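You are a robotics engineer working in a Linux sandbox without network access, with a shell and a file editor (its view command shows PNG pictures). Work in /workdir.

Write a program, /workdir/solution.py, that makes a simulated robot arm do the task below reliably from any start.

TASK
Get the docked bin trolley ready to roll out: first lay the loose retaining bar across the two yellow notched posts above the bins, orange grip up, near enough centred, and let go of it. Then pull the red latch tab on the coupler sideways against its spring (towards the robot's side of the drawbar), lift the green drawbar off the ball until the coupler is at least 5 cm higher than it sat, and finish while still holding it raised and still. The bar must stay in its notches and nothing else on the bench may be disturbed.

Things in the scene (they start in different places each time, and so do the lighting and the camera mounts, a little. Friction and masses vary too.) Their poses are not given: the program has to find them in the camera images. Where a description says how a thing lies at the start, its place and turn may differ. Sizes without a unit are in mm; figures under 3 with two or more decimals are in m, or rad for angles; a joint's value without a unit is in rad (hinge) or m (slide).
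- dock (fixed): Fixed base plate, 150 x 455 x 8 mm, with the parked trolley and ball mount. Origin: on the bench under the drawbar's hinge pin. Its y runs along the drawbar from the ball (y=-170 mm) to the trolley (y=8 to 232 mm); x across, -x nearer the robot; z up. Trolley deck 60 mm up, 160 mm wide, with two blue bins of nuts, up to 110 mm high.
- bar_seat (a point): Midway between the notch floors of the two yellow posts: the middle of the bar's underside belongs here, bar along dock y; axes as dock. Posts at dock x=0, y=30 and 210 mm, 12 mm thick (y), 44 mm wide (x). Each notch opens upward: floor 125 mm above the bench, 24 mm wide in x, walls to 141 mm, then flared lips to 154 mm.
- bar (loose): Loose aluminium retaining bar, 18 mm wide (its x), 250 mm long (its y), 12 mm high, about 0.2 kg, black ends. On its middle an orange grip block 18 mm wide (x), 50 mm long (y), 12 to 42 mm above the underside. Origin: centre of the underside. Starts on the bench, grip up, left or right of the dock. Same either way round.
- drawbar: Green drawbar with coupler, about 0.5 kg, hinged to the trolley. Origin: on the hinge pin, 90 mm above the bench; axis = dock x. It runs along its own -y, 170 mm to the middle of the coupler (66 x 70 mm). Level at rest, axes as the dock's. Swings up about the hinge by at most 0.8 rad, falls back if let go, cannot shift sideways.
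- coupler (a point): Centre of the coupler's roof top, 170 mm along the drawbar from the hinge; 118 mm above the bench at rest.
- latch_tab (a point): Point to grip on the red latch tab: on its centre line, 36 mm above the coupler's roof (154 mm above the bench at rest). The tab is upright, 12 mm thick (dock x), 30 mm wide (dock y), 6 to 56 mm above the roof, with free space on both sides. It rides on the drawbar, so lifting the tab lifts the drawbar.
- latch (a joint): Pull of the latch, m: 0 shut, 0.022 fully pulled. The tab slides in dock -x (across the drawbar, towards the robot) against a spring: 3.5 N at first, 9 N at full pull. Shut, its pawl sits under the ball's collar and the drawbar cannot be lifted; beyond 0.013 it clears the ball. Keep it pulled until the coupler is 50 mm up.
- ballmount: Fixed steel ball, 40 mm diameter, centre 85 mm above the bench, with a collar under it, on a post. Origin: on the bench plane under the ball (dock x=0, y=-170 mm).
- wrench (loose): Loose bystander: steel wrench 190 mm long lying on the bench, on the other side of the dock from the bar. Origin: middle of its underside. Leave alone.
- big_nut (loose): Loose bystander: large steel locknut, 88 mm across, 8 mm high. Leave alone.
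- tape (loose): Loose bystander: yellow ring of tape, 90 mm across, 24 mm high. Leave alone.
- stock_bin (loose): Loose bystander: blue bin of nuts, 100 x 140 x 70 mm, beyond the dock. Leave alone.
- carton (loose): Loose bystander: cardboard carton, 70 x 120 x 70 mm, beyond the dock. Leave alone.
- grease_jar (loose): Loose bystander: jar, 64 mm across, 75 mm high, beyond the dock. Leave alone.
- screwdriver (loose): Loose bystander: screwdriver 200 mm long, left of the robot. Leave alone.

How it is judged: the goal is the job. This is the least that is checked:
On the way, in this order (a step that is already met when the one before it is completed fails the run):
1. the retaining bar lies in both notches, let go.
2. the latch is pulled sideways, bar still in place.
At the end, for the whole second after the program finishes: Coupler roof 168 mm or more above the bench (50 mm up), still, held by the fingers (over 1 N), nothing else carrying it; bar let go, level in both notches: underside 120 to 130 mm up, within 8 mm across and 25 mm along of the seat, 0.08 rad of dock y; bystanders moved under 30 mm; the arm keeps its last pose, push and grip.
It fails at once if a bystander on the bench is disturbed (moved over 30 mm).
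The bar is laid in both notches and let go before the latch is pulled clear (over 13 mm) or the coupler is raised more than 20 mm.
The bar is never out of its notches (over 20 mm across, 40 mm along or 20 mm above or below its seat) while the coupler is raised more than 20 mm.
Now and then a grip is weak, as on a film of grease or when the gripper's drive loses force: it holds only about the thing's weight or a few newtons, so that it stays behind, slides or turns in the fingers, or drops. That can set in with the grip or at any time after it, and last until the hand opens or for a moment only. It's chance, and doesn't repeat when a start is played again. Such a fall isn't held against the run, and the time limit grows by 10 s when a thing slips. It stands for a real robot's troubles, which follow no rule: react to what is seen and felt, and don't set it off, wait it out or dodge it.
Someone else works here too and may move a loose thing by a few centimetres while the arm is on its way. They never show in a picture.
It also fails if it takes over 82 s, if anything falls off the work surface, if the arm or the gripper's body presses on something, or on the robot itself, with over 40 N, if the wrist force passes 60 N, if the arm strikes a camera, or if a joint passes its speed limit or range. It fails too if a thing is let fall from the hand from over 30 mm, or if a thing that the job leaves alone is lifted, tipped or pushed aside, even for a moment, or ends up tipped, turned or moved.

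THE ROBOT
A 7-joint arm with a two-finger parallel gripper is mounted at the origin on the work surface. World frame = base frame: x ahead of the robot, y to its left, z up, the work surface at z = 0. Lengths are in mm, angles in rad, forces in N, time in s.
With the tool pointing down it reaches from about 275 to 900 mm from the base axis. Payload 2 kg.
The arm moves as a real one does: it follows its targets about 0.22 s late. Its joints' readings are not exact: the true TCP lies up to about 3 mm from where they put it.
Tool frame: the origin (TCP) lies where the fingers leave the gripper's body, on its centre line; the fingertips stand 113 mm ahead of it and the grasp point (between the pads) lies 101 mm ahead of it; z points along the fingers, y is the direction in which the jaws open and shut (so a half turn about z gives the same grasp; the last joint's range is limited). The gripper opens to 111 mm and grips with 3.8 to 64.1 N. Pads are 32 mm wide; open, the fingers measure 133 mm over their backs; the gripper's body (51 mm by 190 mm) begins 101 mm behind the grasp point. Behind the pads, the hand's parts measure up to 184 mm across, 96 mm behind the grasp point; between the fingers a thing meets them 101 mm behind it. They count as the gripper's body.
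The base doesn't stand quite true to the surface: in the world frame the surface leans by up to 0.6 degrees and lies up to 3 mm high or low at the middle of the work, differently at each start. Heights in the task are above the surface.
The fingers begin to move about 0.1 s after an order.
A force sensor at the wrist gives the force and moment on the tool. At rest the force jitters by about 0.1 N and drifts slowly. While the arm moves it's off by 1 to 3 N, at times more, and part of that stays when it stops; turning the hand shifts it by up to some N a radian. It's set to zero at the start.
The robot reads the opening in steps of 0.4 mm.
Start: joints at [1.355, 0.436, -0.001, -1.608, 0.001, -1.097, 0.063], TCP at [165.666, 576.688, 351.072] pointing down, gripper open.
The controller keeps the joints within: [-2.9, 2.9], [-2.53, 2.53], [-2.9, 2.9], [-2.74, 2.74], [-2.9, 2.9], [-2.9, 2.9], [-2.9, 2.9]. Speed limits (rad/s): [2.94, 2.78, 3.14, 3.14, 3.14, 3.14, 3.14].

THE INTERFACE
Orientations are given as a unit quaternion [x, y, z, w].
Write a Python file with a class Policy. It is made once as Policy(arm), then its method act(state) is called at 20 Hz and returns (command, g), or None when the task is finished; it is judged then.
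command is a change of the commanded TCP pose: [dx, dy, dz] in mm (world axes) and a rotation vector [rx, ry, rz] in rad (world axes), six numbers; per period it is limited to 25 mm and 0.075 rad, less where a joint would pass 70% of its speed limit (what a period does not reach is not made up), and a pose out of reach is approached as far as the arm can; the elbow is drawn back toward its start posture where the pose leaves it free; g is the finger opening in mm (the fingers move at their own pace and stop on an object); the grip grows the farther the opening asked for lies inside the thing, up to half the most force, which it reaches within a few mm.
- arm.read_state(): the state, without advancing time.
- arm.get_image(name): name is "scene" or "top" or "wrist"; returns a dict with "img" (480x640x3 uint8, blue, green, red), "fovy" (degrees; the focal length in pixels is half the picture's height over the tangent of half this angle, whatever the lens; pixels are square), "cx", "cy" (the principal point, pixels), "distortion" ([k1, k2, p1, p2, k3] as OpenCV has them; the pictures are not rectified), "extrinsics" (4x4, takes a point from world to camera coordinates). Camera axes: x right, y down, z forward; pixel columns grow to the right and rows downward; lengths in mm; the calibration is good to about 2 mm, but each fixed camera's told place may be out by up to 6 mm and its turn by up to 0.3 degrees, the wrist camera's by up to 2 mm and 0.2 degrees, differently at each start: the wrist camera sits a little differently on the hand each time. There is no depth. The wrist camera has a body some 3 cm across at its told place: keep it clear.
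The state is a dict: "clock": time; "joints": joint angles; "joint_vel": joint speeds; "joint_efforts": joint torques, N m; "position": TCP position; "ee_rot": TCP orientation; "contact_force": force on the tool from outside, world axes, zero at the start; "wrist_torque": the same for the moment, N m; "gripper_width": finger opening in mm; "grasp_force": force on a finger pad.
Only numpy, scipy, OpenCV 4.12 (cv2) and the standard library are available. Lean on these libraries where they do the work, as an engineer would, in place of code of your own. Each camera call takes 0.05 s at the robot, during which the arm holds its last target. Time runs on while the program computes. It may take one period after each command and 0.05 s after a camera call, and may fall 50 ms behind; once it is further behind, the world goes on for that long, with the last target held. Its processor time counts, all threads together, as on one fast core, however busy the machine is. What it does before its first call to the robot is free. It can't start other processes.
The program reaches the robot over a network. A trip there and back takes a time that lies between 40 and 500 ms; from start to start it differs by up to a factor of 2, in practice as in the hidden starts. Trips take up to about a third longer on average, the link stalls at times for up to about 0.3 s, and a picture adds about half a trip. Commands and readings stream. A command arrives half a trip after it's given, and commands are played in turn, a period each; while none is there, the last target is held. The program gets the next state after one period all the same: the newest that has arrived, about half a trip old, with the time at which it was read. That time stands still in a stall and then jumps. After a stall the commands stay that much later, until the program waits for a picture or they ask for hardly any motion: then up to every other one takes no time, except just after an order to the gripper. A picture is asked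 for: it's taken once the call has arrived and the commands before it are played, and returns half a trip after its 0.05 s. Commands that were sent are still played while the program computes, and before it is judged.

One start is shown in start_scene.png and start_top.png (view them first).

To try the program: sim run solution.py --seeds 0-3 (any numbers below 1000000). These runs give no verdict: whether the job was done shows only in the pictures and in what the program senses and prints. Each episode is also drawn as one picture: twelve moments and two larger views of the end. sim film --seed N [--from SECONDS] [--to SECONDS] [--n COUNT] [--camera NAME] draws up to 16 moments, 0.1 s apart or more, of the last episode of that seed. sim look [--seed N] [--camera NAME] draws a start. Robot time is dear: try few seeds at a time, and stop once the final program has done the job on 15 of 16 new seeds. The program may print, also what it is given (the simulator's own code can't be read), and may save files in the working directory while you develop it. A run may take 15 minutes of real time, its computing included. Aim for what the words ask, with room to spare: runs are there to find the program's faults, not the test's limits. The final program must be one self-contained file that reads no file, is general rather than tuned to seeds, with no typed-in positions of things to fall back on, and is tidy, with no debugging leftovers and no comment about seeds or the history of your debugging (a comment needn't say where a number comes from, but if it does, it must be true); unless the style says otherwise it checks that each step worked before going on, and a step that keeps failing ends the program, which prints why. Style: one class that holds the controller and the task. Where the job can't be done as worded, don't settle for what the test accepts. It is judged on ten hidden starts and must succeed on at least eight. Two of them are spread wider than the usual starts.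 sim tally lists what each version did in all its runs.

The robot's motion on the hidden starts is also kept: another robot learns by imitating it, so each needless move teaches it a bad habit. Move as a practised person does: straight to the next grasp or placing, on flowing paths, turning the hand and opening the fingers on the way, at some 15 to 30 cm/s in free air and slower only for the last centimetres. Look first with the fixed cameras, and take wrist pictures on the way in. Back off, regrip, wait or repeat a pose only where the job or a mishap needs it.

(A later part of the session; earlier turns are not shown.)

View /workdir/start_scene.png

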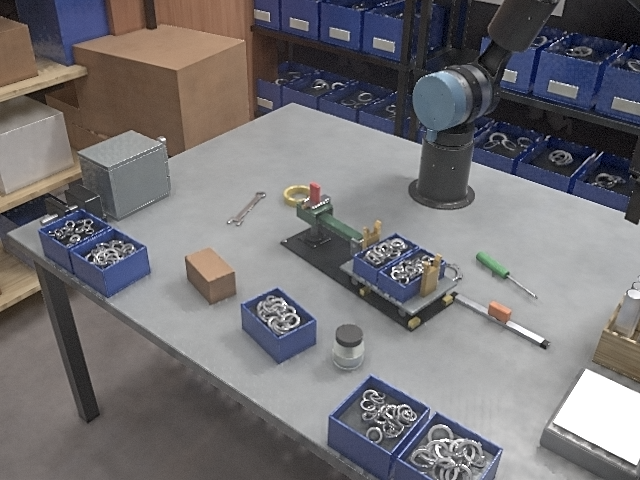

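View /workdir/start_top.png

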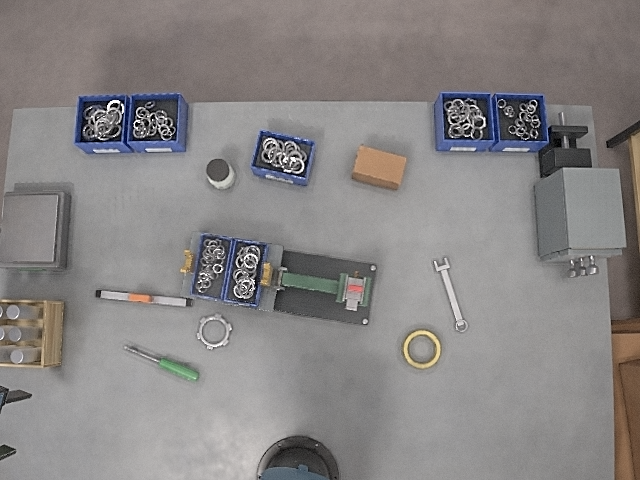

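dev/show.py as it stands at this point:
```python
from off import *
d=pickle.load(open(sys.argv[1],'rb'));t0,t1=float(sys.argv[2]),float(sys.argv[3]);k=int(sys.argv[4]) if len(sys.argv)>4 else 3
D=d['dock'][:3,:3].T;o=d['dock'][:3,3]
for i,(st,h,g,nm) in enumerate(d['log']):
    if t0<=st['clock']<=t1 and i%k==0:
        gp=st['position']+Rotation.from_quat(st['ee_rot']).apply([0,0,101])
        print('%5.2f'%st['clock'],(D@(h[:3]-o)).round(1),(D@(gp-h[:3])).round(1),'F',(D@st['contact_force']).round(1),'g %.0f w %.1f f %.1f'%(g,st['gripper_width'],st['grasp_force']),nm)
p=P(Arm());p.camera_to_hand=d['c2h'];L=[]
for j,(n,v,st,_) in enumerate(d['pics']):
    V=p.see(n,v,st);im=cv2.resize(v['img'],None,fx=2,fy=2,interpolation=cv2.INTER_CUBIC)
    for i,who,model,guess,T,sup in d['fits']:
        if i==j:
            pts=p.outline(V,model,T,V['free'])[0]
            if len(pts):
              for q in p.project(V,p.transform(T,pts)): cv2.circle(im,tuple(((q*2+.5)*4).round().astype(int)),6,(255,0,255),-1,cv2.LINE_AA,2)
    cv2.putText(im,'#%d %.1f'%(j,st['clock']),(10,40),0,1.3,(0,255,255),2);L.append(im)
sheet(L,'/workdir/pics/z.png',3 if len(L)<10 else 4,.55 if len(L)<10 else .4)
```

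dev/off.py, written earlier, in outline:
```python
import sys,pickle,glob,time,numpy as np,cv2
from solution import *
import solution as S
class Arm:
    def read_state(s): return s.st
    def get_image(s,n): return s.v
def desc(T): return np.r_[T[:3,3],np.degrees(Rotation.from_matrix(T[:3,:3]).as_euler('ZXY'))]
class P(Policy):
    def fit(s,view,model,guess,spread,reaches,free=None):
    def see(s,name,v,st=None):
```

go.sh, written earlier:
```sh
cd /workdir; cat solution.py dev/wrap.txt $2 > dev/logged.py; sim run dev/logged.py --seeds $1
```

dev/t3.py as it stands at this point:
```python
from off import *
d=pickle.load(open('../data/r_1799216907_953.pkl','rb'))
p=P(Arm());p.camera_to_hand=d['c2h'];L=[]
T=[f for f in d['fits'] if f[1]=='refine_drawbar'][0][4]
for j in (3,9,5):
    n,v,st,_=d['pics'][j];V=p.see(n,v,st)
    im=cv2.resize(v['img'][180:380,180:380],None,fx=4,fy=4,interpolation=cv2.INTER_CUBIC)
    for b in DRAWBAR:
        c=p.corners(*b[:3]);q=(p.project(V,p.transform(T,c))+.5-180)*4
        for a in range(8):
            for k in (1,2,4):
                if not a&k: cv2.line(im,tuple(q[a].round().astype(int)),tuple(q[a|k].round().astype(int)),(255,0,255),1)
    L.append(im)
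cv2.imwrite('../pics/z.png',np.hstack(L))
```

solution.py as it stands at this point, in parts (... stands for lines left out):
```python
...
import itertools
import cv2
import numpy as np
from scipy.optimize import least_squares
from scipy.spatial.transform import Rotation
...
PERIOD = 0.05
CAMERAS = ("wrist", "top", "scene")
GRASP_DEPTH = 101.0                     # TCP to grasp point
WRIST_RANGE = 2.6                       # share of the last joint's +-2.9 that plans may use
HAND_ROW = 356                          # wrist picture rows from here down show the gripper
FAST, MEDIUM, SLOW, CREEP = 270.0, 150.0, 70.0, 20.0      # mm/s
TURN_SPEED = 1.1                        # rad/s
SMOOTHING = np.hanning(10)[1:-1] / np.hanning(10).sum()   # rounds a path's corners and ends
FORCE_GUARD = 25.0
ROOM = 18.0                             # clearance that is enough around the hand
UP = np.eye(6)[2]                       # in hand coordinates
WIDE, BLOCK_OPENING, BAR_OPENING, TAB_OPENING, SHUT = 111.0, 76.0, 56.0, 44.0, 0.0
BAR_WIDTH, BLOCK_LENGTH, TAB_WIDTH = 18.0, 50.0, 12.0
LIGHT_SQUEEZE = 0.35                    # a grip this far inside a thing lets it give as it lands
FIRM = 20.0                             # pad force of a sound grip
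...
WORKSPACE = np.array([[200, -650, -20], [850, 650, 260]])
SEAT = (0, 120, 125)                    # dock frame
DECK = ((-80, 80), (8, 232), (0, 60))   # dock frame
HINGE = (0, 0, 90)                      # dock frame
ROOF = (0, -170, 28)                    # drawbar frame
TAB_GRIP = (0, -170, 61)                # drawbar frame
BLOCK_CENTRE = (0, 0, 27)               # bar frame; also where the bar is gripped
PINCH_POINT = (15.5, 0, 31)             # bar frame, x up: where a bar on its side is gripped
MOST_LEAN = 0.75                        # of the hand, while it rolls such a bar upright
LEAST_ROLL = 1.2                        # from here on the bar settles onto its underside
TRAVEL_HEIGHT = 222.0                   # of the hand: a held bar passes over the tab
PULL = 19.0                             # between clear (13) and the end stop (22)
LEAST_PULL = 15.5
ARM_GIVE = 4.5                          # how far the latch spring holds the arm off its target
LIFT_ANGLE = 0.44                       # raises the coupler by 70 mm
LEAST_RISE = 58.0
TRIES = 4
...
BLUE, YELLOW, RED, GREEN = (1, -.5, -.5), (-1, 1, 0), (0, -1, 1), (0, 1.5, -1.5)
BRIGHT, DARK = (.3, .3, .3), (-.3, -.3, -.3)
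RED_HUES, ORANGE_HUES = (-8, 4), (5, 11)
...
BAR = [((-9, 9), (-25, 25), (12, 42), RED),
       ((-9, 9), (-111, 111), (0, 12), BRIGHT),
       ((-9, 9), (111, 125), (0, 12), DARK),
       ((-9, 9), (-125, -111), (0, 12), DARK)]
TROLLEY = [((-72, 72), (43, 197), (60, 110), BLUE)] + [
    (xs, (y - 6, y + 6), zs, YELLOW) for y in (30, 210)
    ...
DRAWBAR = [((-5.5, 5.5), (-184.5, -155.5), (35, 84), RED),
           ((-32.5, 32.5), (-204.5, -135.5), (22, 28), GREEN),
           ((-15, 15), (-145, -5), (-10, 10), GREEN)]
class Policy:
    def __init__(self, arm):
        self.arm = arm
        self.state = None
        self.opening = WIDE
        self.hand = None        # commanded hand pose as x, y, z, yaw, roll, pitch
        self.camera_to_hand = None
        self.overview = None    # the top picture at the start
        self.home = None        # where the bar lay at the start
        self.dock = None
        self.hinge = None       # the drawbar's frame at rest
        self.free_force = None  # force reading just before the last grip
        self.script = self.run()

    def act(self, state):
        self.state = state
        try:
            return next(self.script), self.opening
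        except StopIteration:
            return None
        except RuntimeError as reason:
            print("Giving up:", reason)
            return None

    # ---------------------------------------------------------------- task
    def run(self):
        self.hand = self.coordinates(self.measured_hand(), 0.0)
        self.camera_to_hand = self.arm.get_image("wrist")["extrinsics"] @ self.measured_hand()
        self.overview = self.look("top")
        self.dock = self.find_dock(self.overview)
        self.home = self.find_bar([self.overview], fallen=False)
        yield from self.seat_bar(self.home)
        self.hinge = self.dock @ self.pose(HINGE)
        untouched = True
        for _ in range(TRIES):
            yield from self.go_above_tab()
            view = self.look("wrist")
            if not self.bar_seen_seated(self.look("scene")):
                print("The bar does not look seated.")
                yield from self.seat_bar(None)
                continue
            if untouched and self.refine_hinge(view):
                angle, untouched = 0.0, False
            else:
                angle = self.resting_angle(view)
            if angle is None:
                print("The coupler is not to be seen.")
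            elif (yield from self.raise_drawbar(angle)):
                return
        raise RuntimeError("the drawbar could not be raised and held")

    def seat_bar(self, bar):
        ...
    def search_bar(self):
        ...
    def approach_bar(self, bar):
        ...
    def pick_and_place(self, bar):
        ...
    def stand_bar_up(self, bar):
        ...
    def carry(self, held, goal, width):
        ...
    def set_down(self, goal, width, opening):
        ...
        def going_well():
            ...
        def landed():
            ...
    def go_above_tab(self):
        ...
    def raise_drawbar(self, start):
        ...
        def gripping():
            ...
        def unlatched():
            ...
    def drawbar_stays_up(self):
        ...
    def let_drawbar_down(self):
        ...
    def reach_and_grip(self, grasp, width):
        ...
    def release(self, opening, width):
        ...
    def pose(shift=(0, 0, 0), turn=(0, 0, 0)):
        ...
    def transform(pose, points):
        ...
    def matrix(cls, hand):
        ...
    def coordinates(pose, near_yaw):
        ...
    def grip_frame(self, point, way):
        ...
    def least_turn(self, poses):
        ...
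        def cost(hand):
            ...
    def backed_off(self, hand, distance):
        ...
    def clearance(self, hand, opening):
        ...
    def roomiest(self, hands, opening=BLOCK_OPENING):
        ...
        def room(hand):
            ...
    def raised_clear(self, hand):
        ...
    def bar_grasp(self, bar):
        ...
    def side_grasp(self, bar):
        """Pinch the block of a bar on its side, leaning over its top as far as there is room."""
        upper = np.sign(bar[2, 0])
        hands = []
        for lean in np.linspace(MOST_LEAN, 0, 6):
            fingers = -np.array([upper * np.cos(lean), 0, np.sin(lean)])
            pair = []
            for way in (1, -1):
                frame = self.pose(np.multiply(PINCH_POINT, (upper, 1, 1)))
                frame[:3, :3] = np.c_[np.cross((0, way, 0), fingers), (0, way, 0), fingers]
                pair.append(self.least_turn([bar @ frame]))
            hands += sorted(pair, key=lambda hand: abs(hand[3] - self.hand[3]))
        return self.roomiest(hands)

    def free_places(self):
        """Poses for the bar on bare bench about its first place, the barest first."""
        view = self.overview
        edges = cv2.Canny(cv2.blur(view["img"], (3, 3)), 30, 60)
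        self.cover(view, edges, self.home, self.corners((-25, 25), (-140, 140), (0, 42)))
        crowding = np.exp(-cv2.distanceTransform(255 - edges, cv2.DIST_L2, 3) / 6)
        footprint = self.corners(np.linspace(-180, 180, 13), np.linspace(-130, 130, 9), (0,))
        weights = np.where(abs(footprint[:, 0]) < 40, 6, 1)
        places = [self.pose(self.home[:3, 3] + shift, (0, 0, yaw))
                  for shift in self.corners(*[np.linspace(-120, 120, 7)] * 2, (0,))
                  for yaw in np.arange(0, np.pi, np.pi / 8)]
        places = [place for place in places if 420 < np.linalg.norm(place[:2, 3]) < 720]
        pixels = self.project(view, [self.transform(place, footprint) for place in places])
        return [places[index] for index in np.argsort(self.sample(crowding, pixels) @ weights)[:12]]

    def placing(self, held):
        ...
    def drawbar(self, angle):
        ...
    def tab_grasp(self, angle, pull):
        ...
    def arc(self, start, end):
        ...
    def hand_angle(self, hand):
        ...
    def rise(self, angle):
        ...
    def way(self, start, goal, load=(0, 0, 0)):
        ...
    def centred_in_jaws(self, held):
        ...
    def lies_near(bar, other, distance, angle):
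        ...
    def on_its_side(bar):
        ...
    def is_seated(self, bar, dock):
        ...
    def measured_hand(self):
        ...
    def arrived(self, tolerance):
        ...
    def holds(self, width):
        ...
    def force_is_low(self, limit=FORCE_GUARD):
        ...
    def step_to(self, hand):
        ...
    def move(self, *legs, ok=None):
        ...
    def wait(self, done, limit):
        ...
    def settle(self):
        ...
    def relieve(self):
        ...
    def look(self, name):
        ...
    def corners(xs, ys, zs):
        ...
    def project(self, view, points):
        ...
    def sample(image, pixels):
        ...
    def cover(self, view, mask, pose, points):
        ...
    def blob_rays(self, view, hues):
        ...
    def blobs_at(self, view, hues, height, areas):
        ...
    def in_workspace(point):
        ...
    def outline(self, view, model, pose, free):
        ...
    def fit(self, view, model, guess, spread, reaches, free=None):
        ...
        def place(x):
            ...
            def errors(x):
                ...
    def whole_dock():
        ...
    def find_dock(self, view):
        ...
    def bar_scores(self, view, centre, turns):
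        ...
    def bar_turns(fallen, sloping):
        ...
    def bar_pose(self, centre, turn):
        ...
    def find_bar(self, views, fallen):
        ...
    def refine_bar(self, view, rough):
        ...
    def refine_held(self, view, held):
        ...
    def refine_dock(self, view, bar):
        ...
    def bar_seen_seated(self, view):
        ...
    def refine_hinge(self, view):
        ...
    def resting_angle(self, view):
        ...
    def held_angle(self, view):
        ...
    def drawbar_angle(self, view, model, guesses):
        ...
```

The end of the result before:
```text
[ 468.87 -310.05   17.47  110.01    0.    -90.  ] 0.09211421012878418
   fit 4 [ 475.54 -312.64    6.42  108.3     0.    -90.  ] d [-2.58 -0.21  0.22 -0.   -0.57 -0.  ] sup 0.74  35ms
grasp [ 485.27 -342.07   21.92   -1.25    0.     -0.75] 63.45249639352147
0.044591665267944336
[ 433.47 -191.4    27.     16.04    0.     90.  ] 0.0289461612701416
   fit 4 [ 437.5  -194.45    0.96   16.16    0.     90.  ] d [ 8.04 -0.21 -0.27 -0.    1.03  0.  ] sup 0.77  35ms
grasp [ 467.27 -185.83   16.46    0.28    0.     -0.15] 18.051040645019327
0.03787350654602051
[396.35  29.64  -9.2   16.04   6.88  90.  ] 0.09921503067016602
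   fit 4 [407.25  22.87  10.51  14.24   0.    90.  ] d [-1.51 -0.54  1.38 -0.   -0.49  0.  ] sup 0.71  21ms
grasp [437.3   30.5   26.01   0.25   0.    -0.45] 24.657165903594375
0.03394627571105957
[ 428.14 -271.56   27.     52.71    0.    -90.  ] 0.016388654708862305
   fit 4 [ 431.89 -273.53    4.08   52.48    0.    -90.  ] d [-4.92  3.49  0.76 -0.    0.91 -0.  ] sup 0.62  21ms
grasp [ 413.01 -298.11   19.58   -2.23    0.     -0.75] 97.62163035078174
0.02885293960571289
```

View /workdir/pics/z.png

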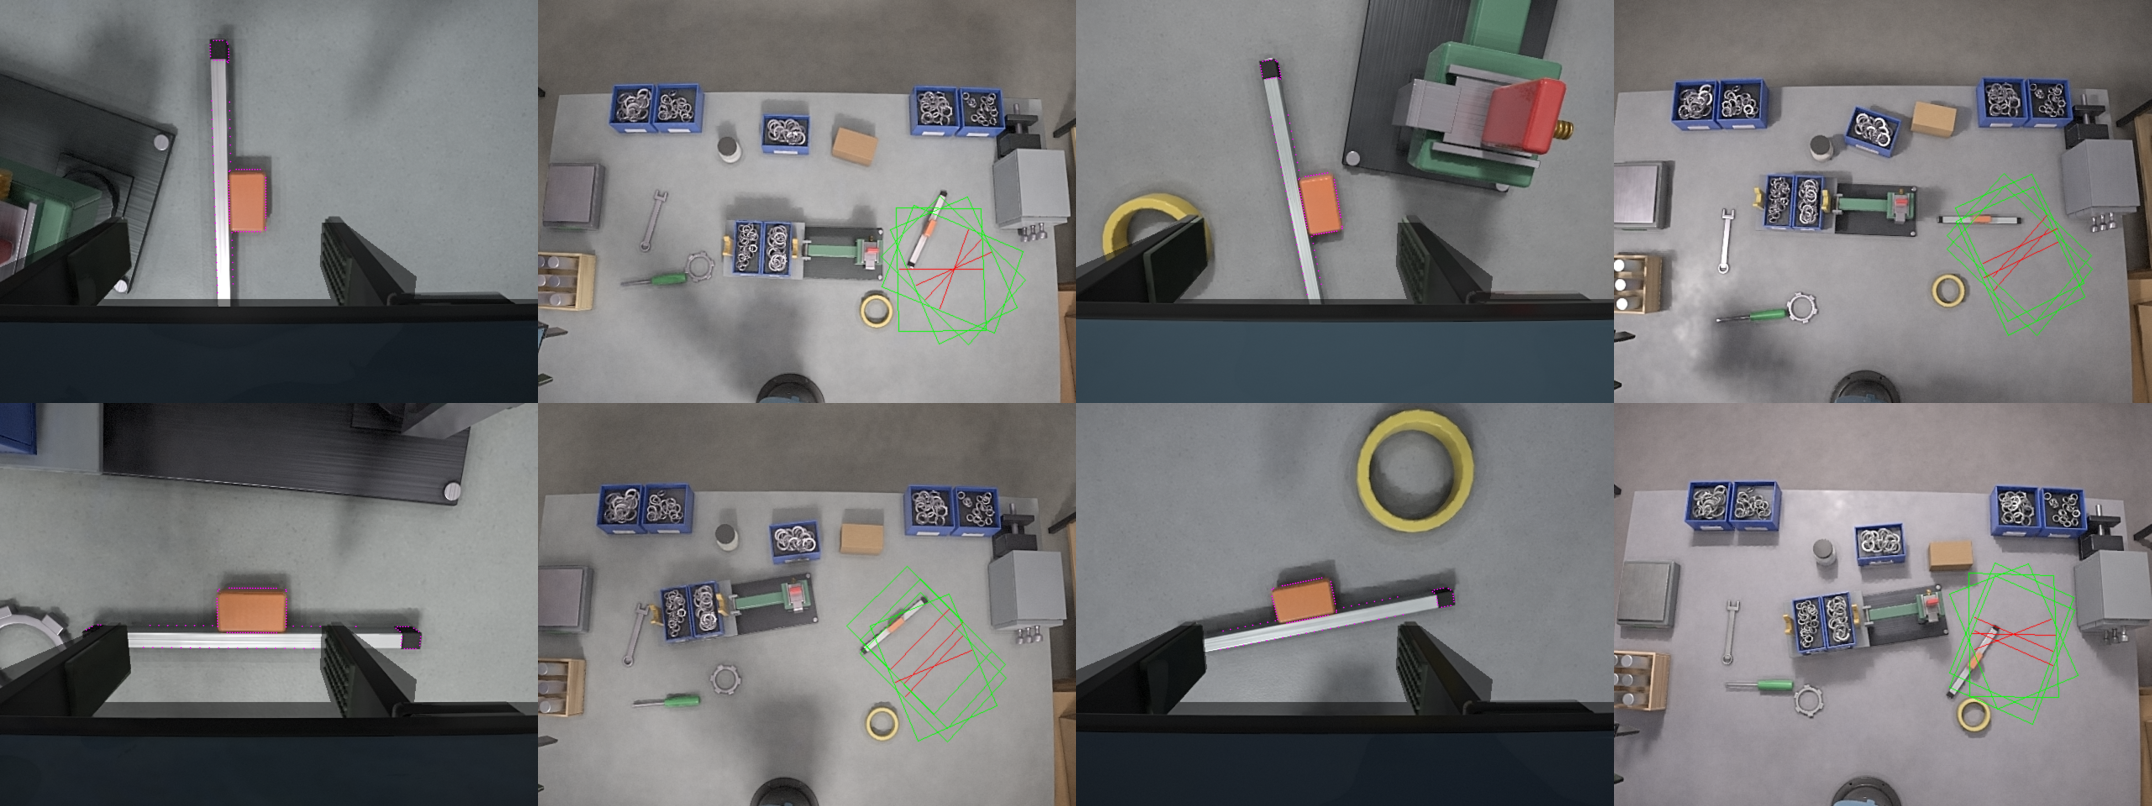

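```bash
cd /workdir; python3 - <<'E'
exec(open('dev/ed.py').read())
between("PINCH_POINT =","MOST_LEAN","")
rep('''            pair = []
''','''            # The fingertip's corners stay 3 mm off the bar's body and 5 mm above the bench.
            tip = np.array([upper * (16 * np.sin(lean) - 4), 0, 15 + 16 * np.cos(lean)])
            pair = []
''')
rep("self.pose(np.multiply(PINCH_POINT, (upper, 1, 1)))","self.pose(tip - 12 * fingers)")
rep('''        self.dock = None
''','''        self.bench = None       # the bench's height there
        self.dock = None
''')
rep('''                return None
            if self.lies_near(seen, self.dock''','''                return None
            if self.bench is None:
                self.bench = seen[2, 3]
            if self.lies_near(seen, self.dock''')
rep("self.corners(*[np.linspace(-120, 120, 7)] * 2, (0,))","self.corners(*[np.linspace(-120, 120, 7)] * 2, (self.bench,))")
rep('''        self.home = self.find_bar([self.overview], fallen=False)
''','''        self.home = self.find_bar([self.overview], fallen=False)
        if self.home is None:
            raise RuntimeError("the bar is not to be seen")
''')
save()
E
bash dev/go.sh 4-7 dev/drop.txt
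```

```text
seed 4: ran (20.69 s, 0.16 s of it while the program computed)
  peaks (forces smoothed over 0.04 s; joint_speed as a share of its limit): {'wrist_N': 16.81, 'joint_speed': 0.39}
  printed:
      0.6 #0 find_dock        [442.1 -37.8   0.   -1.1   0.    0. ] d [ 0.6  0.2  0.  -0.5  0.   0. ] sup 0.83
      5.5 #1 refine_bar       [ 518.7 -398.3   -2.3   63.6    0.     0. ] d [-0.5 -1.5 -2.3  1.7  0.   0. ] sup 0.93
     10.5 #2 refine_held      [447.8  73.5 188.    0.7   0.1  -0.3] d [ 0.4 -0.4  0.  -0.   0.  -0. ] sup 0.72
     10.5 #2 refine_dock      [448.2 -41.3  -2.2  -0.9   0.    0. ] d [ 6.2 -3.4 -2.2  0.2  0.   0. ] sup 0.86
     12.1 release F [ 2.3  0.1 -1.4] grip 13.1 lag [0.  0.1 2.8]
     14.9 #4 bar_seen_seated  [436.  -45.2   0.3  -0.9   0.    0. ] d [-12.1  -4.1   2.5  -0.    0.    0. ] sup 0.50
     14.9 #4 bar_seen_seated  [437.8  73.2 128.   -0.9   0.7   0. ] d [-0.  -1.6  2.7  0.   0.7 -0. ] sup 0.69
     14.9 #3 refine_hinge     [446.3 -41.4  88.8  -0.8   0.    0. ] d [-1.9 -0.1  1.   0.   0.   0. ] sup 0.66
     18.9 up F [  8.  -13.6   4.9] pull 18.7
     19.3 #5 drawbar_angle    [446.8 -43.5  89.8  -0.8 -26.3   0. ] d [ 0.5 -2.3 -0.   0.  -1.1  0. ] sup 0.77
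     19.3 #5 drawbar_angle    [446.8 -43.2  89.4  -0.8 -26.    0. ] d [ 0.6 -1.9  0.  -0.  -6.5 -0. ] sup 0.72
    end 18.9 /workdir/data/r_1799217705_752.pkl
seed 5: ran (21.6 s, 0.15 s of it while the program computed)
  peaks (forces smoothed over 0.04 s; joint_speed as a share of its limit): {'wrist_N': 14.85, 'joint_speed': 0.29}
  printed:
      0.8 #0 find_dock        [560.9  69.6   0.   -3.1   0.    0. ] d [ 1.2  2.4  0.  -0.2  0.   0. ] sup 0.84
      5.4 #1 refine_bar       [ 523.2 -342.6   -9.1   -1.6    0.     0. ] d [-0.2 -0.4 -9.1 -1.6  0.   0. ] sup 0.95
     11.0 #2 refine_held      [566.4 181.7 185.9  -2.9   0.1  -0. ] d [ 0.3  1.1  0.   0.   0.  -0. ] sup 0.39
    The bar may have shifted in the fingers.
     11.0 #2 refine_held      [567.4 181.  187.3  -2.9   2.7  -0. ] d [1.2 0.4 1.4 0.  2.6 0. ] sup 0.83
     11.0 #2 refine_held      [564.3 175.7 179.9  -2.9 -11.2  -0.1] d [-1.6  1.6 -6.3  0.   0.1 -0. ] sup 0.57
     11.0 #2 refine_held      [567.4 181.  187.1  -2.9   2.9  -0. ] d [ 1.2 -4.7  1.7  0.  -8.7  0. ] sup 0.83
     11.0 #2 refine_held      [564.4 176.  183.1  -2.9 -12.7  -0.1] d [-1.5  7.3 -2.2 -0.  10.1  0. ] sup 0.57
     11.0 #2 refine_held      [567.4 181.  186.9  -2.9   3.1  -0. ] d [  1.2  -9.7   2.9  -0.  -20.   -0. ] sup 0.84
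     11.0 #2 refine_dock      [564.7  69.2  -3.6  -2.8   0.    0. ] d [ 3.8 -0.2 -3.6  0.3  0.   0. ] sup 0.82
     12.7 release F [ 0.2 -0.9  0.1] grip 13.1 lag [ 0.6 -0.4  2.6]
     15.7 #4 bar_seen_seated  [558.1  61.6  -1.9  -2.8   0.    0. ] d [-6.3 -7.9  1.6 -0.   0.   0. ] sup 0.62
     15.7 #4 bar_seen_seated  [564.  181.6 123.8  -2.8   0.6   0. ] d [ 0.   0.1  0.7 -0.   0.6 -0. ] sup 0.65
     15.7 #3 refine_hinge     [563.9  68.1  86.8  -2.9   0.    0. ] d [-0.8 -1.1  0.4 -0.1  0.   0. ] sup 0.75
     19.8 up F [ 8.2 -8.3  1. ] pull 20.1
     20.2 #5 drawbar_angle    [564.9  67.3  87.2  -2.9 -24.7   0. ] d [ 1.  -0.8  0.   0.   0.3  0. ] sup 0.92
     20.2 #5 drawbar_angle    [564.9  67.3  87.1  -2.9 -24.7   0. ] d [ 1.  -0.8  0.  -0.  -5.4  0. ] sup 0.90
    end 19.8 /workdir/data/r_1799217703_224.pkl
seed 6: ran (20.96 s, 0.11 s of it while the program computed)
  peaks (forces smoothed over 0.04 s; joint_speed as a share of its limit): {'wrist_N': 14.77, 'joint_speed': 0.24}
  printed:
      0.6 #0 find_dock        [576.1 140.5   0.    9.8   0.    0. ] d [-0.   2.1  0.   0.1  0.   0. ] sup 0.82
      5.1 #1 refine_bar       [ 533.1 -316.1   -0.6   39.1    0.     0. ] d [-0.3 -2.9 -0.6  1.3  0.   0. ] sup 0.91
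     10.5 #2 refine_held      [554.3 248.9 187.6  10.7   0.   -0.1] d [-0.3 -0.   0.  -0.   0.  -0. ] sup 0.68
     10.5 #2 refine_dock      [580.2 138.6  -0.1   9.9   0.    0. ] d [ 3.8 -2.6 -0.1  0.1  0.   0. ] sup 0.95
     12.0 release F [-1.3 -1.1 -0.7] grip 13.1 lag [-0.  -0.1  2.4]
     15.1 #4 bar_seen_seated  [577.4 133.7  -4.2   9.9   0.    0. ] d [-3.7 -4.3 -4.1 -0.   0.   0. ] sup 0.46
     15.1 #4 bar_seen_seated  [556.7 252.3 124.    9.9   0.8   0. ] d [ 0.   0.4  3.2 -0.   0.8 -0. ] sup 0.67
     15.1 #3 refine_hinge     [578.8 138.1  90.8   9.9   0.    0. ] d [-1.5 -0.2  0.9  0.   0.   0. ] sup 0.68
     19.1 up F [11.3 -8.   2.7] pull 19.9
     19.5 #5 drawbar_angle    [579.2 137.4  91.2   9.9 -25.5  -0. ] d [ 0.3 -0.9  0.   0.  -0.4 -0. ] sup 0.82
     19.5 #5 drawbar_angle    [579.7 138.   90.9   9.9 -24.8  -0. ] d [ 0.9 -0.2  0.   0.  -5.4 -0. ] sup 0.83
    end 19.1 /workdir/data/r_1799217701_14.pkl
seed 7: ran (20.97 s)
  peaks (forces smoothed over 0.04 s; joint_speed as a share of its limit): {'wrist_N': 19.14, 'joint_speed': 0.34}
  printed:
      0.7 #0 find_dock        [538.2   6.9   0.   10.    0.    0. ] d [1.4 0.7 0.  0.3 0.  0. ] sup 0.85
      5.0 #1 refine_bar       [ 429.2 -296.5   -5.4   55.5    0.     0. ] d [ 1.6 -5.9 -5.4  1.6  0.   0. ] sup 0.86
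     10.0 #2 refine_held      [516.1 113.9 188.   11.6  -0.1  -0.2] d [ 0.6 -0.1 -0.   0.   0.  -0. ] sup 0.70
     10.0 #2 refine_dock      [541.5   5.9  -1.2  10.2   0.    0. ] d [ 3.1 -1.6 -1.2  0.2  0.   0. ] sup 0.86
     11.6 release F [-0.8 -0.6 -0.4] grip 13.1 lag [0.1 0.2 1.7]
     15.0 #4 bar_seen_seated  [529.    5.2  -0.8  10.2   0.    0. ] d [-12.5   1.6   0.5  -0.    0.    0. ] sup 0.56
     15.0 #4 bar_seen_seated  [507.8 123.6 124.3  10.2   0.5  -0. ] d [0.  0.3 0.  0.  0.5 0. ] sup 0.79
     15.0 #3 refine_hinge     [540.    5.4  89.1  10.1   0.    0. ] d [-1.6 -0.2  0.3 -0.   0.   0. ] sup 0.64
     19.1 up F [11.3 -8.  -0.1] pull 18.4
     19.5 #5 drawbar_angle    [540.9   5.1  89.3  10.1 -25.    0. ] d [ 0.9 -0.4  0.   0.   0.1 -0. ] sup 0.88
     19.5 #5 drawbar_angle    [541.1   5.4  89.2  10.1 -24.8   0. ] d [ 1.1 -0.3  0.  -0.  -5.4 -0. ] sup 0.85
    end 19.1 /workdir/data/r_1799217701_248.pkl
seed 4 drawn, picture: /workdir/pics/film_19_4.png
seed 5 drawn, picture: /workdir/pics/film_19_5.png
seed 6 drawn, picture: /workdir/pics/film_19_6.png
seed 7 drawn, picture: /workdir/pics/film_19_7.png
4 run
```

```bash
cd /workdir; sed -i "s#pick_and_place/move#carry/move#" dev/drop.txt; bash dev/go.sh 4-7 dev/drop.txt | grep -v "bar_seen\|drawbar_angle"; cd dev; python3 show.py ../data/r_1799217703_224.pkl 6.5 14 4; python3 - <<'E'
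from off import *
L=[]
for f in sorted(glob.glob('../data/r_17992177[01]*'))[:4]+sorted(glob.glob('../data/r_17992173*')):
    d=pickle.load(open(f,'rb'));p=P(Arm());p.camera_to_hand=d['c2h'];P.verbose=False
    i,_,m,g,T,sup=[x for x in d['fits'] if x[1]=='refine_held'][0]
    V=p.see(*d['pics'][i][:3]);T2,s2=p.fit(V,BAR,g,(2,10,8,.1,0,0),(24,8,3));print(f,desc(np.linalg.inv(g)@T),round(sup,2),desc(np.linalg.inv(g)@T2),round(s2,2))
    im=cv2.resize(V['img'][:380,225:305],None,fx=3,fy=3,interpolation=cv2.INTER_CUBIC)
    for q in p.project(V,p.transform(T,p.outline(V,BAR,T,V['free'])[0])): cv2.circle(im,tuple((((q-(225,0))*3+1)*4).round().astype(int)),6,(255,0,255),-1,cv2.LINE_AA,2)
    L.append(im)
cv2.imwrite('../pics/z.png',np.hstack(L))
E
```

View /workdir/pics/z.png

```text
seed 4: ran (38.09 s, 0.06 s of it while the program computed)
  peaks (forces smoothed over 0.04 s; joint_speed as a share of its limit): {'wrist_N': 17.91, 'joint_speed': 0.51}
  printed:
      0.6 #0 find_dock        [442.1 -37.8   0.   -1.1   0.    0. ] d [ 0.6  0.2  0.  -0.5  0.   0. ] sup 0.83
      5.5 #1 refine_bar       [ 518.7 -398.3   -2.3   63.6    0.     0. ] d [-0.5 -1.5 -2.3  1.7  0.   0. ] sup 0.93
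    DROP at 29 [ 499.6 -274.6  222.    -0.8    0.     0. ]
    The bar slipped out of the fingers.
     12.8 #5 refine_bar       [ 487.5 -296.5    5.1   80.9    0.   -90. ] d [-3.9  0.7  0.4  0.   0.7 -0. ] sup 0.68
    The bar lies on its side.
     19.4 release F [1.  0.2 0.5] grip 11.5 lag [-0.2 -0.2  2.5]
     22.8 #6 refine_bar       [ 397.1 -476.9   -1.6   21.9    0.     0. ] d [-0.8 -2.4 -1.6 -1.7  0.   0. ] sup 0.78
     28.1 #7 refine_held      [444.5  72.9 187.2  -0.4   0.1  -0.2] d [ 0.3 -0.1  0.  -0.   0.  -0. ] sup 0.71
     28.1 #7 refine_dock      [448.4 -40.9  -2.3  -0.8   0.    0. ] d [ 6.4 -2.9 -2.3  0.3  0.   0. ] sup 0.93
     29.6 release F [ 0.4  0.3 -0.8] grip 13.8 lag [0.  0.2 2.8]
     32.4 #8 refine_hinge     [446.  -41.4  88.7  -0.7   0.    0. ] d [-2.3 -0.5  1.   0.   0.   0. ] sup 0.65
     36.4 up F [  8.6 -13.9   6.1] pull 18.9
    end 36.4 /workdir/data/r_1799217781_752.pkl
seed 5: ran (40.31 s, 0.06 s of it while the program computed)
  peaks (forces smoothed over 0.04 s; joint_speed as a share of its limit): {'wrist_N': 14.93, 'joint_speed': 0.65}
  printed:
      0.8 #0 find_dock        [560.9  69.6   0.   -3.1   0.    0. ] d [ 1.2  2.4  0.  -0.2  0.   0. ] sup 0.84
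      5.4 #1 refine_bar       [ 523.2 -342.6   -9.1   -1.6    0.     0. ] d [-0.2 -0.4 -9.1 -1.6  0.   0. ] sup 0.95
    DROP at 31 [ 534.1 -211.6  222.     1.5    0.     0. ]
    The bar slipped out of the fingers.
     13.7 #5 refine_bar       [ 548.4 -285.6    1.4    3.2    0.    90. ] d [ 7.6 -0.3 -1.   0.  -1.   0. ] sup 0.70
    The bar lies on its side.
     20.2 release F [-3.9 -0.7 -0.4] grip 10.4 lag [0.1 0.1 2.6]
     23.7 #6 refine_bar       [ 395.9 -466.6   -9.6   22.2    0.     0. ] d [ 0.2 -0.2 -9.6 -1.4  0.   0. ] sup 0.93
     29.6 #7 refine_held      [563.3 182.2 185.5  -2.5   0.   -0. ] d [-0.9  0.1  0.  -0.   0.   0. ] sup 0.76
     29.6 #7 refine_dock      [562.1  64.3  -4.   -2.8   0.    0. ] d [ 1.4 -5.2 -4.   0.4  0.   0. ] sup 0.94
     31.1 release F [-0.6 -1.  -2.9] grip 13.1 lag [-0.1 -0.1  3. ]
     34.2 #8 refine_hinge     [561.5  64.1  86.2  -2.8   0.    0. ] d [-0.6 -0.2  0.2 -0.   0.   0. ] sup 0.70
     38.3 up F [  9.3 -10.2   6.5] pull 20.1
    end 38.3 /workdir/data/r_1799217777_224.pkl
seed 6: stopped at 14.83 s: the force at the wrist passed 60 N (14.83 s)
  peaks (forces smoothed over 0.04 s; joint_speed as a share of its limit): {'wrist_N': 61.44, 'joint_speed': 0.29}
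  printed:
      0.6 #0 find_dock        [576.1 140.5   0.    9.8   0.    0. ] d [-0.   2.1  0.   0.1  0.   0. ] sup 0.82
      5.1 #1 refine_bar       [ 533.1 -316.1   -0.6   39.1    0.     0. ] d [-0.3 -2.9 -0.6  1.3  0.   0. ] sup 0.91
    DROP at 33 [ 541.3 -106.2  222.    -1.1    0.     0. ]
    The bar slipped out of the fingers.
     13.6 #5 refine_bar       [ 480.5 -121.6   10.    30.1    0.    90. ] d [-1.   2.2  0.4  0.  -0.3 -0. ] sup 0.41
     13.6 #5 refine_bar       [ 483.8 -122.4   -5.5   29.1   -8.4   79.9] d [ -1.8   1.1  -1.3  -1.5  -0.5 -10.2] sup 0.90
    The bar lies on its side.
seed 7: ran (54.47 s, 0.17 s of it while the program computed)
  peaks (forces smoothed over 0.04 s; joint_speed as a share of its limit): {'wrist_N': 15.2, 'joint_speed': 0.59}
  printed:
      0.7 #0 find_dock        [538.2   6.9   0.   10.    0.    0. ] d [1.4 0.7 0.  0.3 0.  0. ] sup 0.85
      5.0 #1 refine_bar       [ 429.2 -296.5   -5.4   55.5    0.     0. ] d [ 1.6 -5.9 -5.4  1.6  0.   0. ] sup 0.86
    DROP at 21 [ 435.4 -266.9  196.6   -0.7    0.     0. ]
    The bar slipped out of the fingers.
     12.8 #5 refine_bar       [ 417.1 -279.6    4.6   81.8    0.   -90. ] d [-4.4 -0.3  1.9  0.  -1.9 -0. ] sup 0.12
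     12.8 #5 refine_bar       [ 416.6 -276.6   -9.7   84.7   -6.9  -84.2] d [10.5  1.3  5.6 -6.8 -2.4  6.1] sup 0.21
    The bar is not where it was expected.
     15.9 #9 refine_bar       [ 417.9 -279.8    7.9   79.5    0.   -90. ] d [-1.1 -0.1  1.4  0.  -4.2 -0. ] sup 0.16
     15.9 #9 refine_bar       [ 417.  -279.2   12.9   79.4   -2.7  -88.1] d [-14.1  -2.1  -3.    2.7  -3.1   2.1] sup 0.17
    The bar is not where it was expected.
     18.9 #13 refine_bar       [ 431.4 -283.9    3.8   51.2    0.   -90. ] d [-5.2 -0.5  0.2 -0.  -1.5 -0. ] sup 0.70
     20.1 #14 refine_bar       [ 418.1 -279.1    2.2   82.8    0.   -90. ] d [-6.8 -0.2  0.7 -0.  -2.8 -0. ] sup 0.14
     20.1 #14 refine_bar       [ 419.3 -278.    -9.6   82.4   -1.7  -77. ] d [-13.4  -0.1   0.5   1.7  -3.2  13.1] sup 0.15
    The bar is not where it was expected.
     24.6 #18 refine_bar       [ 415.3 -305.6    2.    59.7    0.     0. ] d [ 0.6 -2.   2.   2.4  0.   0. ] sup 0.27
     24.6 #18 refine_bar       [ 412.4 -311.1   16.5   59.7    9.     8.6] d [-5.6 -2.5 16.5  2.4  9.   8.6] sup 0.28
    The bar is not where it was expected.
     28.3 #22 refine_bar       [ 430.2 -286.1    5.1   51.     0.   -90. ] d [-3.9 -2.7 -4.6 -0.  -4.  -0. ] sup 0.58
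    The bar lies on its side.
     34.8 release F [-0.8 -1.2 -3.4] grip 8.5 lag [0.1 0.4 2.6]
     38.2 #23 refine_bar       [ 508.2 -419.    -6.3  -22.8    0.     0. ] d [-0.4 -0.8 -6.3 -1.4  0.   0. ] sup 0.71
     43.9 #24 refine_held      [515.1 124.1 179.1   9.9   0.1   0.1] d [-0.9  1.1  0.  -0.   0.   0. ] sup 0.77
     43.9 #24 refine_dock      [542.    7.5  -1.8  10.2   0.    0. ] d [ 3.9 -0.1 -1.8  0.2  0.   0. ] sup 0.77
     45.4 release F [-0.5  0.6 -2.1] grip 13.1 lag [0.  0.4 2.5]
     48.5 #25 refine_hinge     [540.2   5.6  89.3  10.1   0.    0. ] d [-2.1 -1.6  1.1 -0.1  0.   0. ] sup 0.84
     52.6 up F [ 9.7 -7.8 -0.4] pull 19.0
    end 52.6 /workdir/data/r_1799217803_248.pkl
seed 4 drawn, picture: /workdir/pics/film_23_4.png
seed 5 drawn, picture: /workdir/pics/film_23_5.png
seed 6 drawn, picture: /workdir/pics/film_23_6.png
seed 7 drawn, picture: /workdir/pics/film_23_7.png
4 run
 6.69 [ -21.3 -413.3   21.4] [-0.4  0.4  9.2] F [-0.5  0.5  0.1] g 0 w 55.9 f 0.0 reach_and_grip/wait
 6.89 [ -21.3 -413.3   21.4] [0.  0.  2.5] F [-0.3 -0.  -0.4] g 0 w 55.9 f 0.0 reach_and_grip/wait
 7.09 [ -21.3 -413.3   21.4] [ 0.3 -0.   1.1] F [-0.5 -0.3  0.1] g 0 w 49.7 f 0.0 reach_and_grip/wait
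 7.28 [ -21.3 -413.3   22.5] [ 0.1  0.  -0.7] F [-1.7  0.8  7.5] g 0 w 17.8 f 32.0 carry/move
 7.49 [ -21.3 -413.3   40.4] [  0.1  -0.  -18.5] F [-0.6  0.8  6.5] g 0 w 17.8 f 32.0 carry/move
 7.68 [ -21.3 -413.3   70.3] [  0.1  -0.  -48.4] F [-0.1 -0.8 -1.7] g 0 w 17.8 f 32.0 carry/move
 7.85 [ -21.2 -410.2  108.4] [ -1.2  -2.3 -82.2] F [-0.  -0.9 -3.9] g 0 w 17.8 f 32.0 carry/move
 8.09 [ -20.9 -401.9  160.2] [  -0.4  -11.3 -104.6] F [ 0.7 -0.9 -2.4] g 0 w 17.8 f 32.0 carry/move
 8.29 [ -20.5 -389.6  209.3] [  -0.9  -23.  -120.9] F [ 0.5  0.4 -3. ] g 0 w 17.8 f 32.0 carry/move
 8.49 [ -19.1 -349.2  225.4] [ -2.3 -58.2 -92.2] F [-0.3  0.  -3.3] g 0 w 17.8 f 32.0 carry/move
 8.68 [ -17.3 -295.4  225.6] [  -3.1 -103.3  -43.2] F [ 0.8 -1.2 -3.5] g 0 w 17.8 f 32.0 carry/move
 8.88 [ -15.5 -241.4  225.6] [  -3.4 -133.6   -8.4] F [-0.3 -0.8 -0.2] g 0 w 17.8 f 32.0 carry/move
 9.09 [ -13.6 -187.4  225.6] [  -4. -137.    0.] F [-1.9 -0.6 -1.4] g 0 w 17.8 f 32.0 carry/move
 9.28 [ -11.8 -133.5  225.6] [  -3.8 -139.9    1.3] F [-1.3 -0.6 -2.6] g 0 w 17.8 f 32.0 carry/move
 9.49 [-10.  -79.5 225.6] [  -3.8 -137.8    1.6] F [-0.2 -0.7 -2.4] g 0 w 17.8 f 32.0 carry/move
 9.69 [ -8.1 -25.5 225.6] [  -3.8 -137.9    1.7] F [ 0.4 -0.4 -1.2] g 0 w 17.8 f 32.0 carry/move
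 9.89 [ -6.3  28.4 225.6] [  -3.8 -138.     1.7] F [-0.8  0.9 -1.4] g 0 w 17.8 f 32.0 carry/move
10.08 [ -4.5  82.2 225.3] [  -4.2 -140.1    2.2] F [-0.8 -1.4 -1.5] g 0 w 17.8 f 32.0 carry/move
10.28 [ -3.3 117.2 214.8] [  -3.4 -121.2   13.3] F [-1.3 -2.  -4.2] g 0 w 17.8 f 32.0 carry/move
10.48 [ -3.2 120.3 208. ] [ -1.9 -71.5  20. ] F [-0.3 -0.2 -2.3] g 0 w 17.8 f 32.0 carry/move
11.27 [ -2.9 120.4 204.8] [ 0.  -0.9  4.4] F [-0.2 -0.1 -2.7] g 0 w 17.8 f 32.0 set_down/move
11.47 [ -1.7 120.7 192.3] [-1.3 -0.7 16.3] F [-0.2  0.1 -2.4] g 0 w 17.8 f 32.0 set_down/move
11.67 [ -1.2 120.9 178.3] [-1.5 -0.7 28.8] F [ 0.   0.  -1.9] g 0 w 17.8 f 32.0 set_down/move
11.86 [ -1.2 120.9 164.4] [-0.3 -0.2 35.1] F [-0.5 -1.2 -2. ] g 0 w 17.8 f 32.0 set_down/move
12.07 [ -1.2 120.9 153.4] [-0.1  0.9 31.7] F [-0.3  0.5 -2.8] g 18 w 17.8 f 32.0 set_down/move
12.27 [ -1.2 120.9 149.8] [ 0.1  0.3 21.8] F [ 0.6  0.7 -1.9] g 18 w 17.8 f 32.0 set_down/move
12.46 [ -1.2 120.9 149.5] [ 0.1 -0.2 10.2] F [-0.1  0.1 -2.8] g 18 w 17.8 f 13.1 set_down/wait
12.67 [ -1.2 120.9 149.5] [ 0.5 -0.3  3.2] F [-0.5 -1.1 -0. ] g 18 w 17.8 f 13.1 set_down/wait
12.87 [ -1.2 120.9 149.5] [ 0.6 -0.3  2.1] F [-1.7 -0.2  9.9] g 44 w 17.8 f 13.0 release/wait
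13.07 [ -1.2 120.9 149.5] [ 0.6 -0.3  2.1] F [-1.9 -0.2 11.5] g 44 w 17.8 f 13.0 release/wait
13.27 [ -1.2 120.9 156.5] [ 0.3  0.  -6.3] F [-0.4 -0.  -0.3] g 44 w 42.8 f 0.0 go_above_tab/move
13.47 [ -1.2 119.7 182.7] [  0.    1.1 -32.8] F [ 0.  -0.4  0.1] g 44 w 43.9 f 0.0 go_above_tab/move
13.67 [ -1.1  92.3 198.9] [ -1.   28.1 -48. ] F [-0.5 -0.4 -0.9] g 44 w 43.9 f 0.0 go_above_tab/move
13.87 [ -0.9  39.5 202.2] [ -0.8  81.1 -34.3] F [-0.7 -0.5  0.2] g 44 w 43.9 f 0.0 go_above_tab/move
../data/r_1799217701_14.pkl [-0.33 -0.01  0.   -0.    0.   -0.  ] 0.68 [-1.71  3.73 20.68  0.    3.29 -0.  ] 0.76
../data/r_1799217701_248.pkl [ 0.64 -0.11 -0.    0.    0.   -0.  ] 0.7 [-0.77  3.61 24.48  0.    5.81 -0.  ] 0.69
../data/r_1799217703_224.pkl [ 0.27  1.1   0.    0.    0.   -0.  ] 0.39 [1.22 0.39 1.38 0.   2.63 0.  ] 0.83
../data/r_1799217705_752.pkl [ 0.35 -0.36  0.   -0.    0.   -0.  ] 0.72 [-1.26  3.41 22.59 -0.    4.75  0.  ] 0.69
../data/r_1799217310_953.pkl [-1.47  1.33 -0.   -0.    0.   -0.  ] 0.59 [-0.84  0.44  1.58 -0.    2.37  0.  ] 0.73
../data/r_1799217312_462.pkl [ 0.33 -0.41  0.    0.    0.    0.  ] 0.55 [-0.45 -0.   -0.45 -0.   -4.07 -0.  ] 0.94
../data/r_1799217314_708.pkl [-0.33 -1.13  0.    0.    0.   -0.  ] 0.61 [-0.99 -0.17  1.36  0.   -2.38 -0.  ] 0.84
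../data/r_1799217338_728.pkl [-0.61 -0.67 -0.    0.    0.    0.  ] 0.46 [-1.06  0.07  1.16  0.   -3.53  0.  ] 0.83
```

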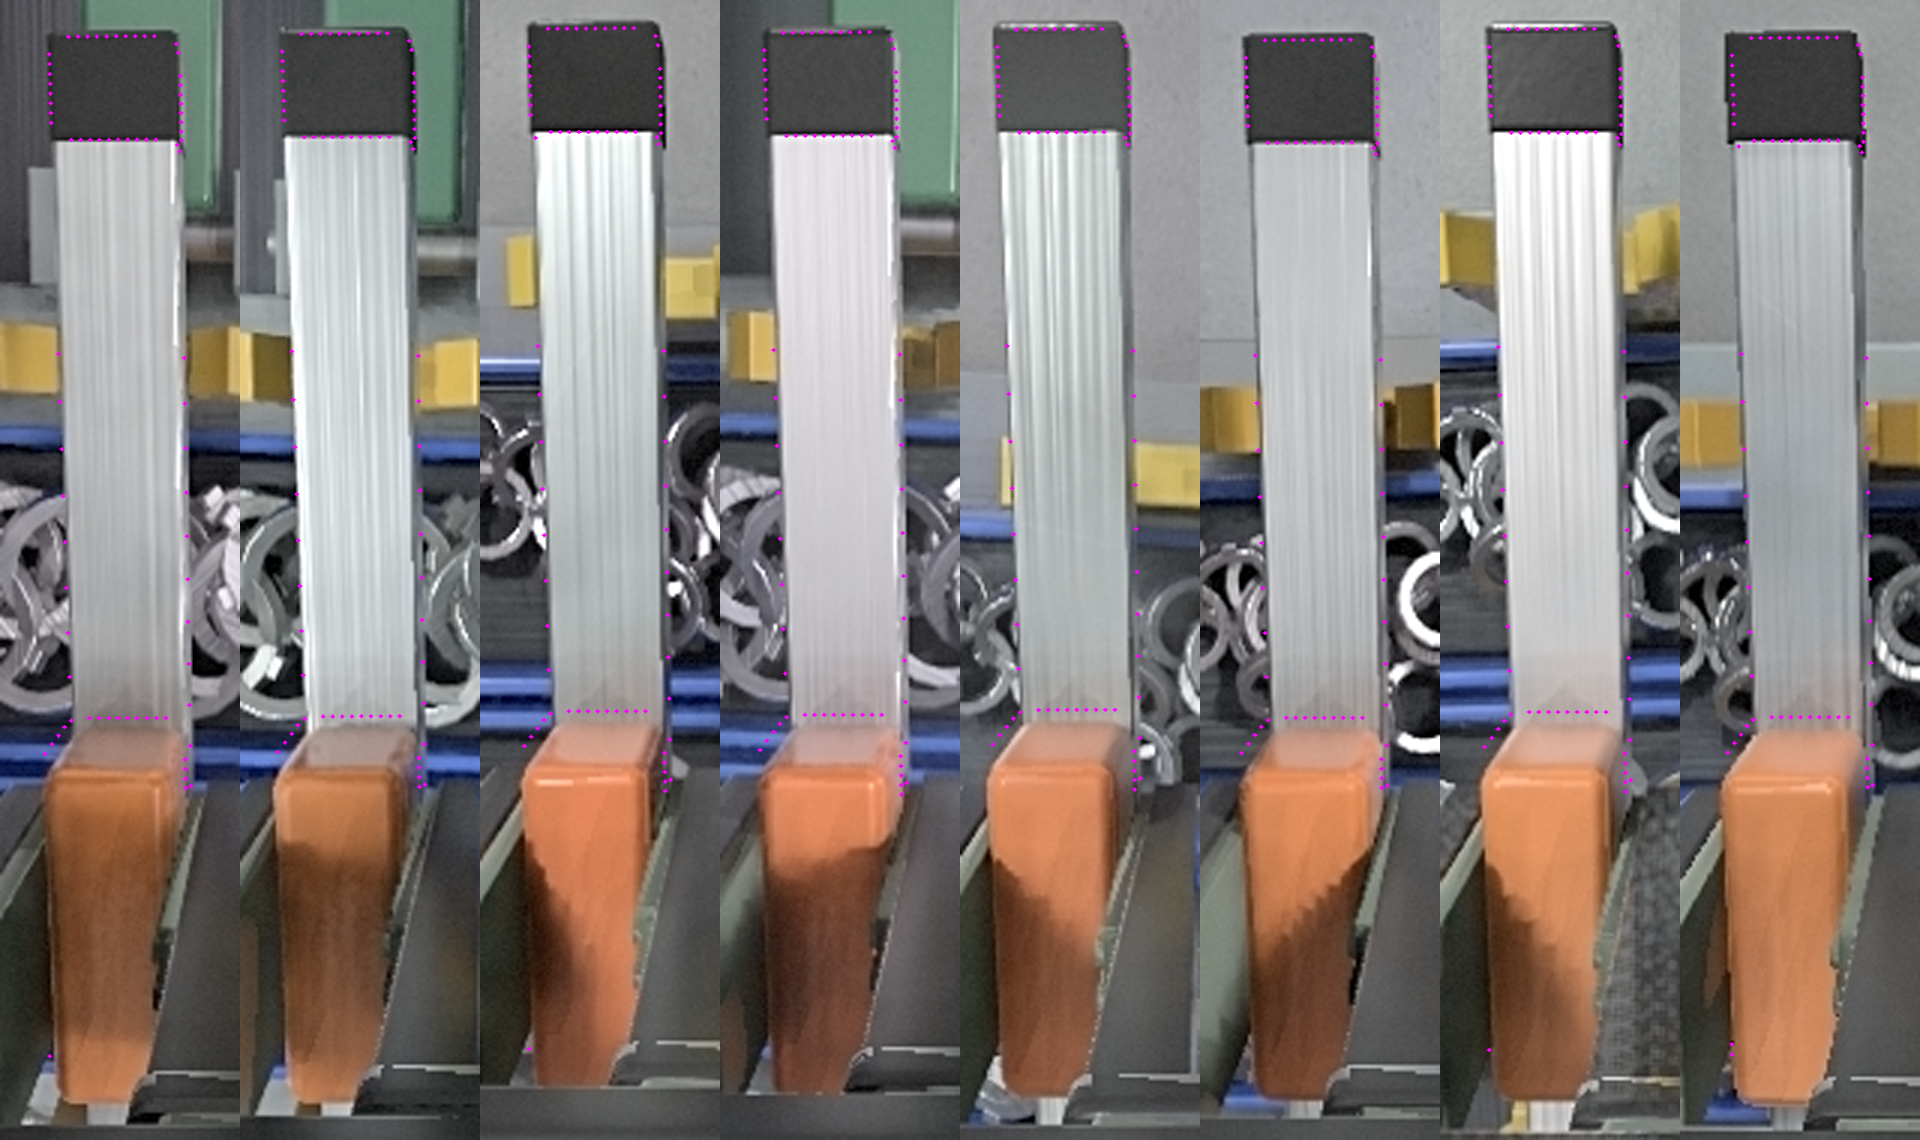

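```bash
cd /workdir; sim film --seed 6 --from 13.4 --to 14.9 --n 6 --camera wrist; sim film --seed 4 --from 13 --to 23 --n 16 --camera scene
```

View /workdir/pics/film_23_6.png

```text
picture: /workdir/pics/part_0_6.png
picture: /workdir/pics/part_1_4.png
```

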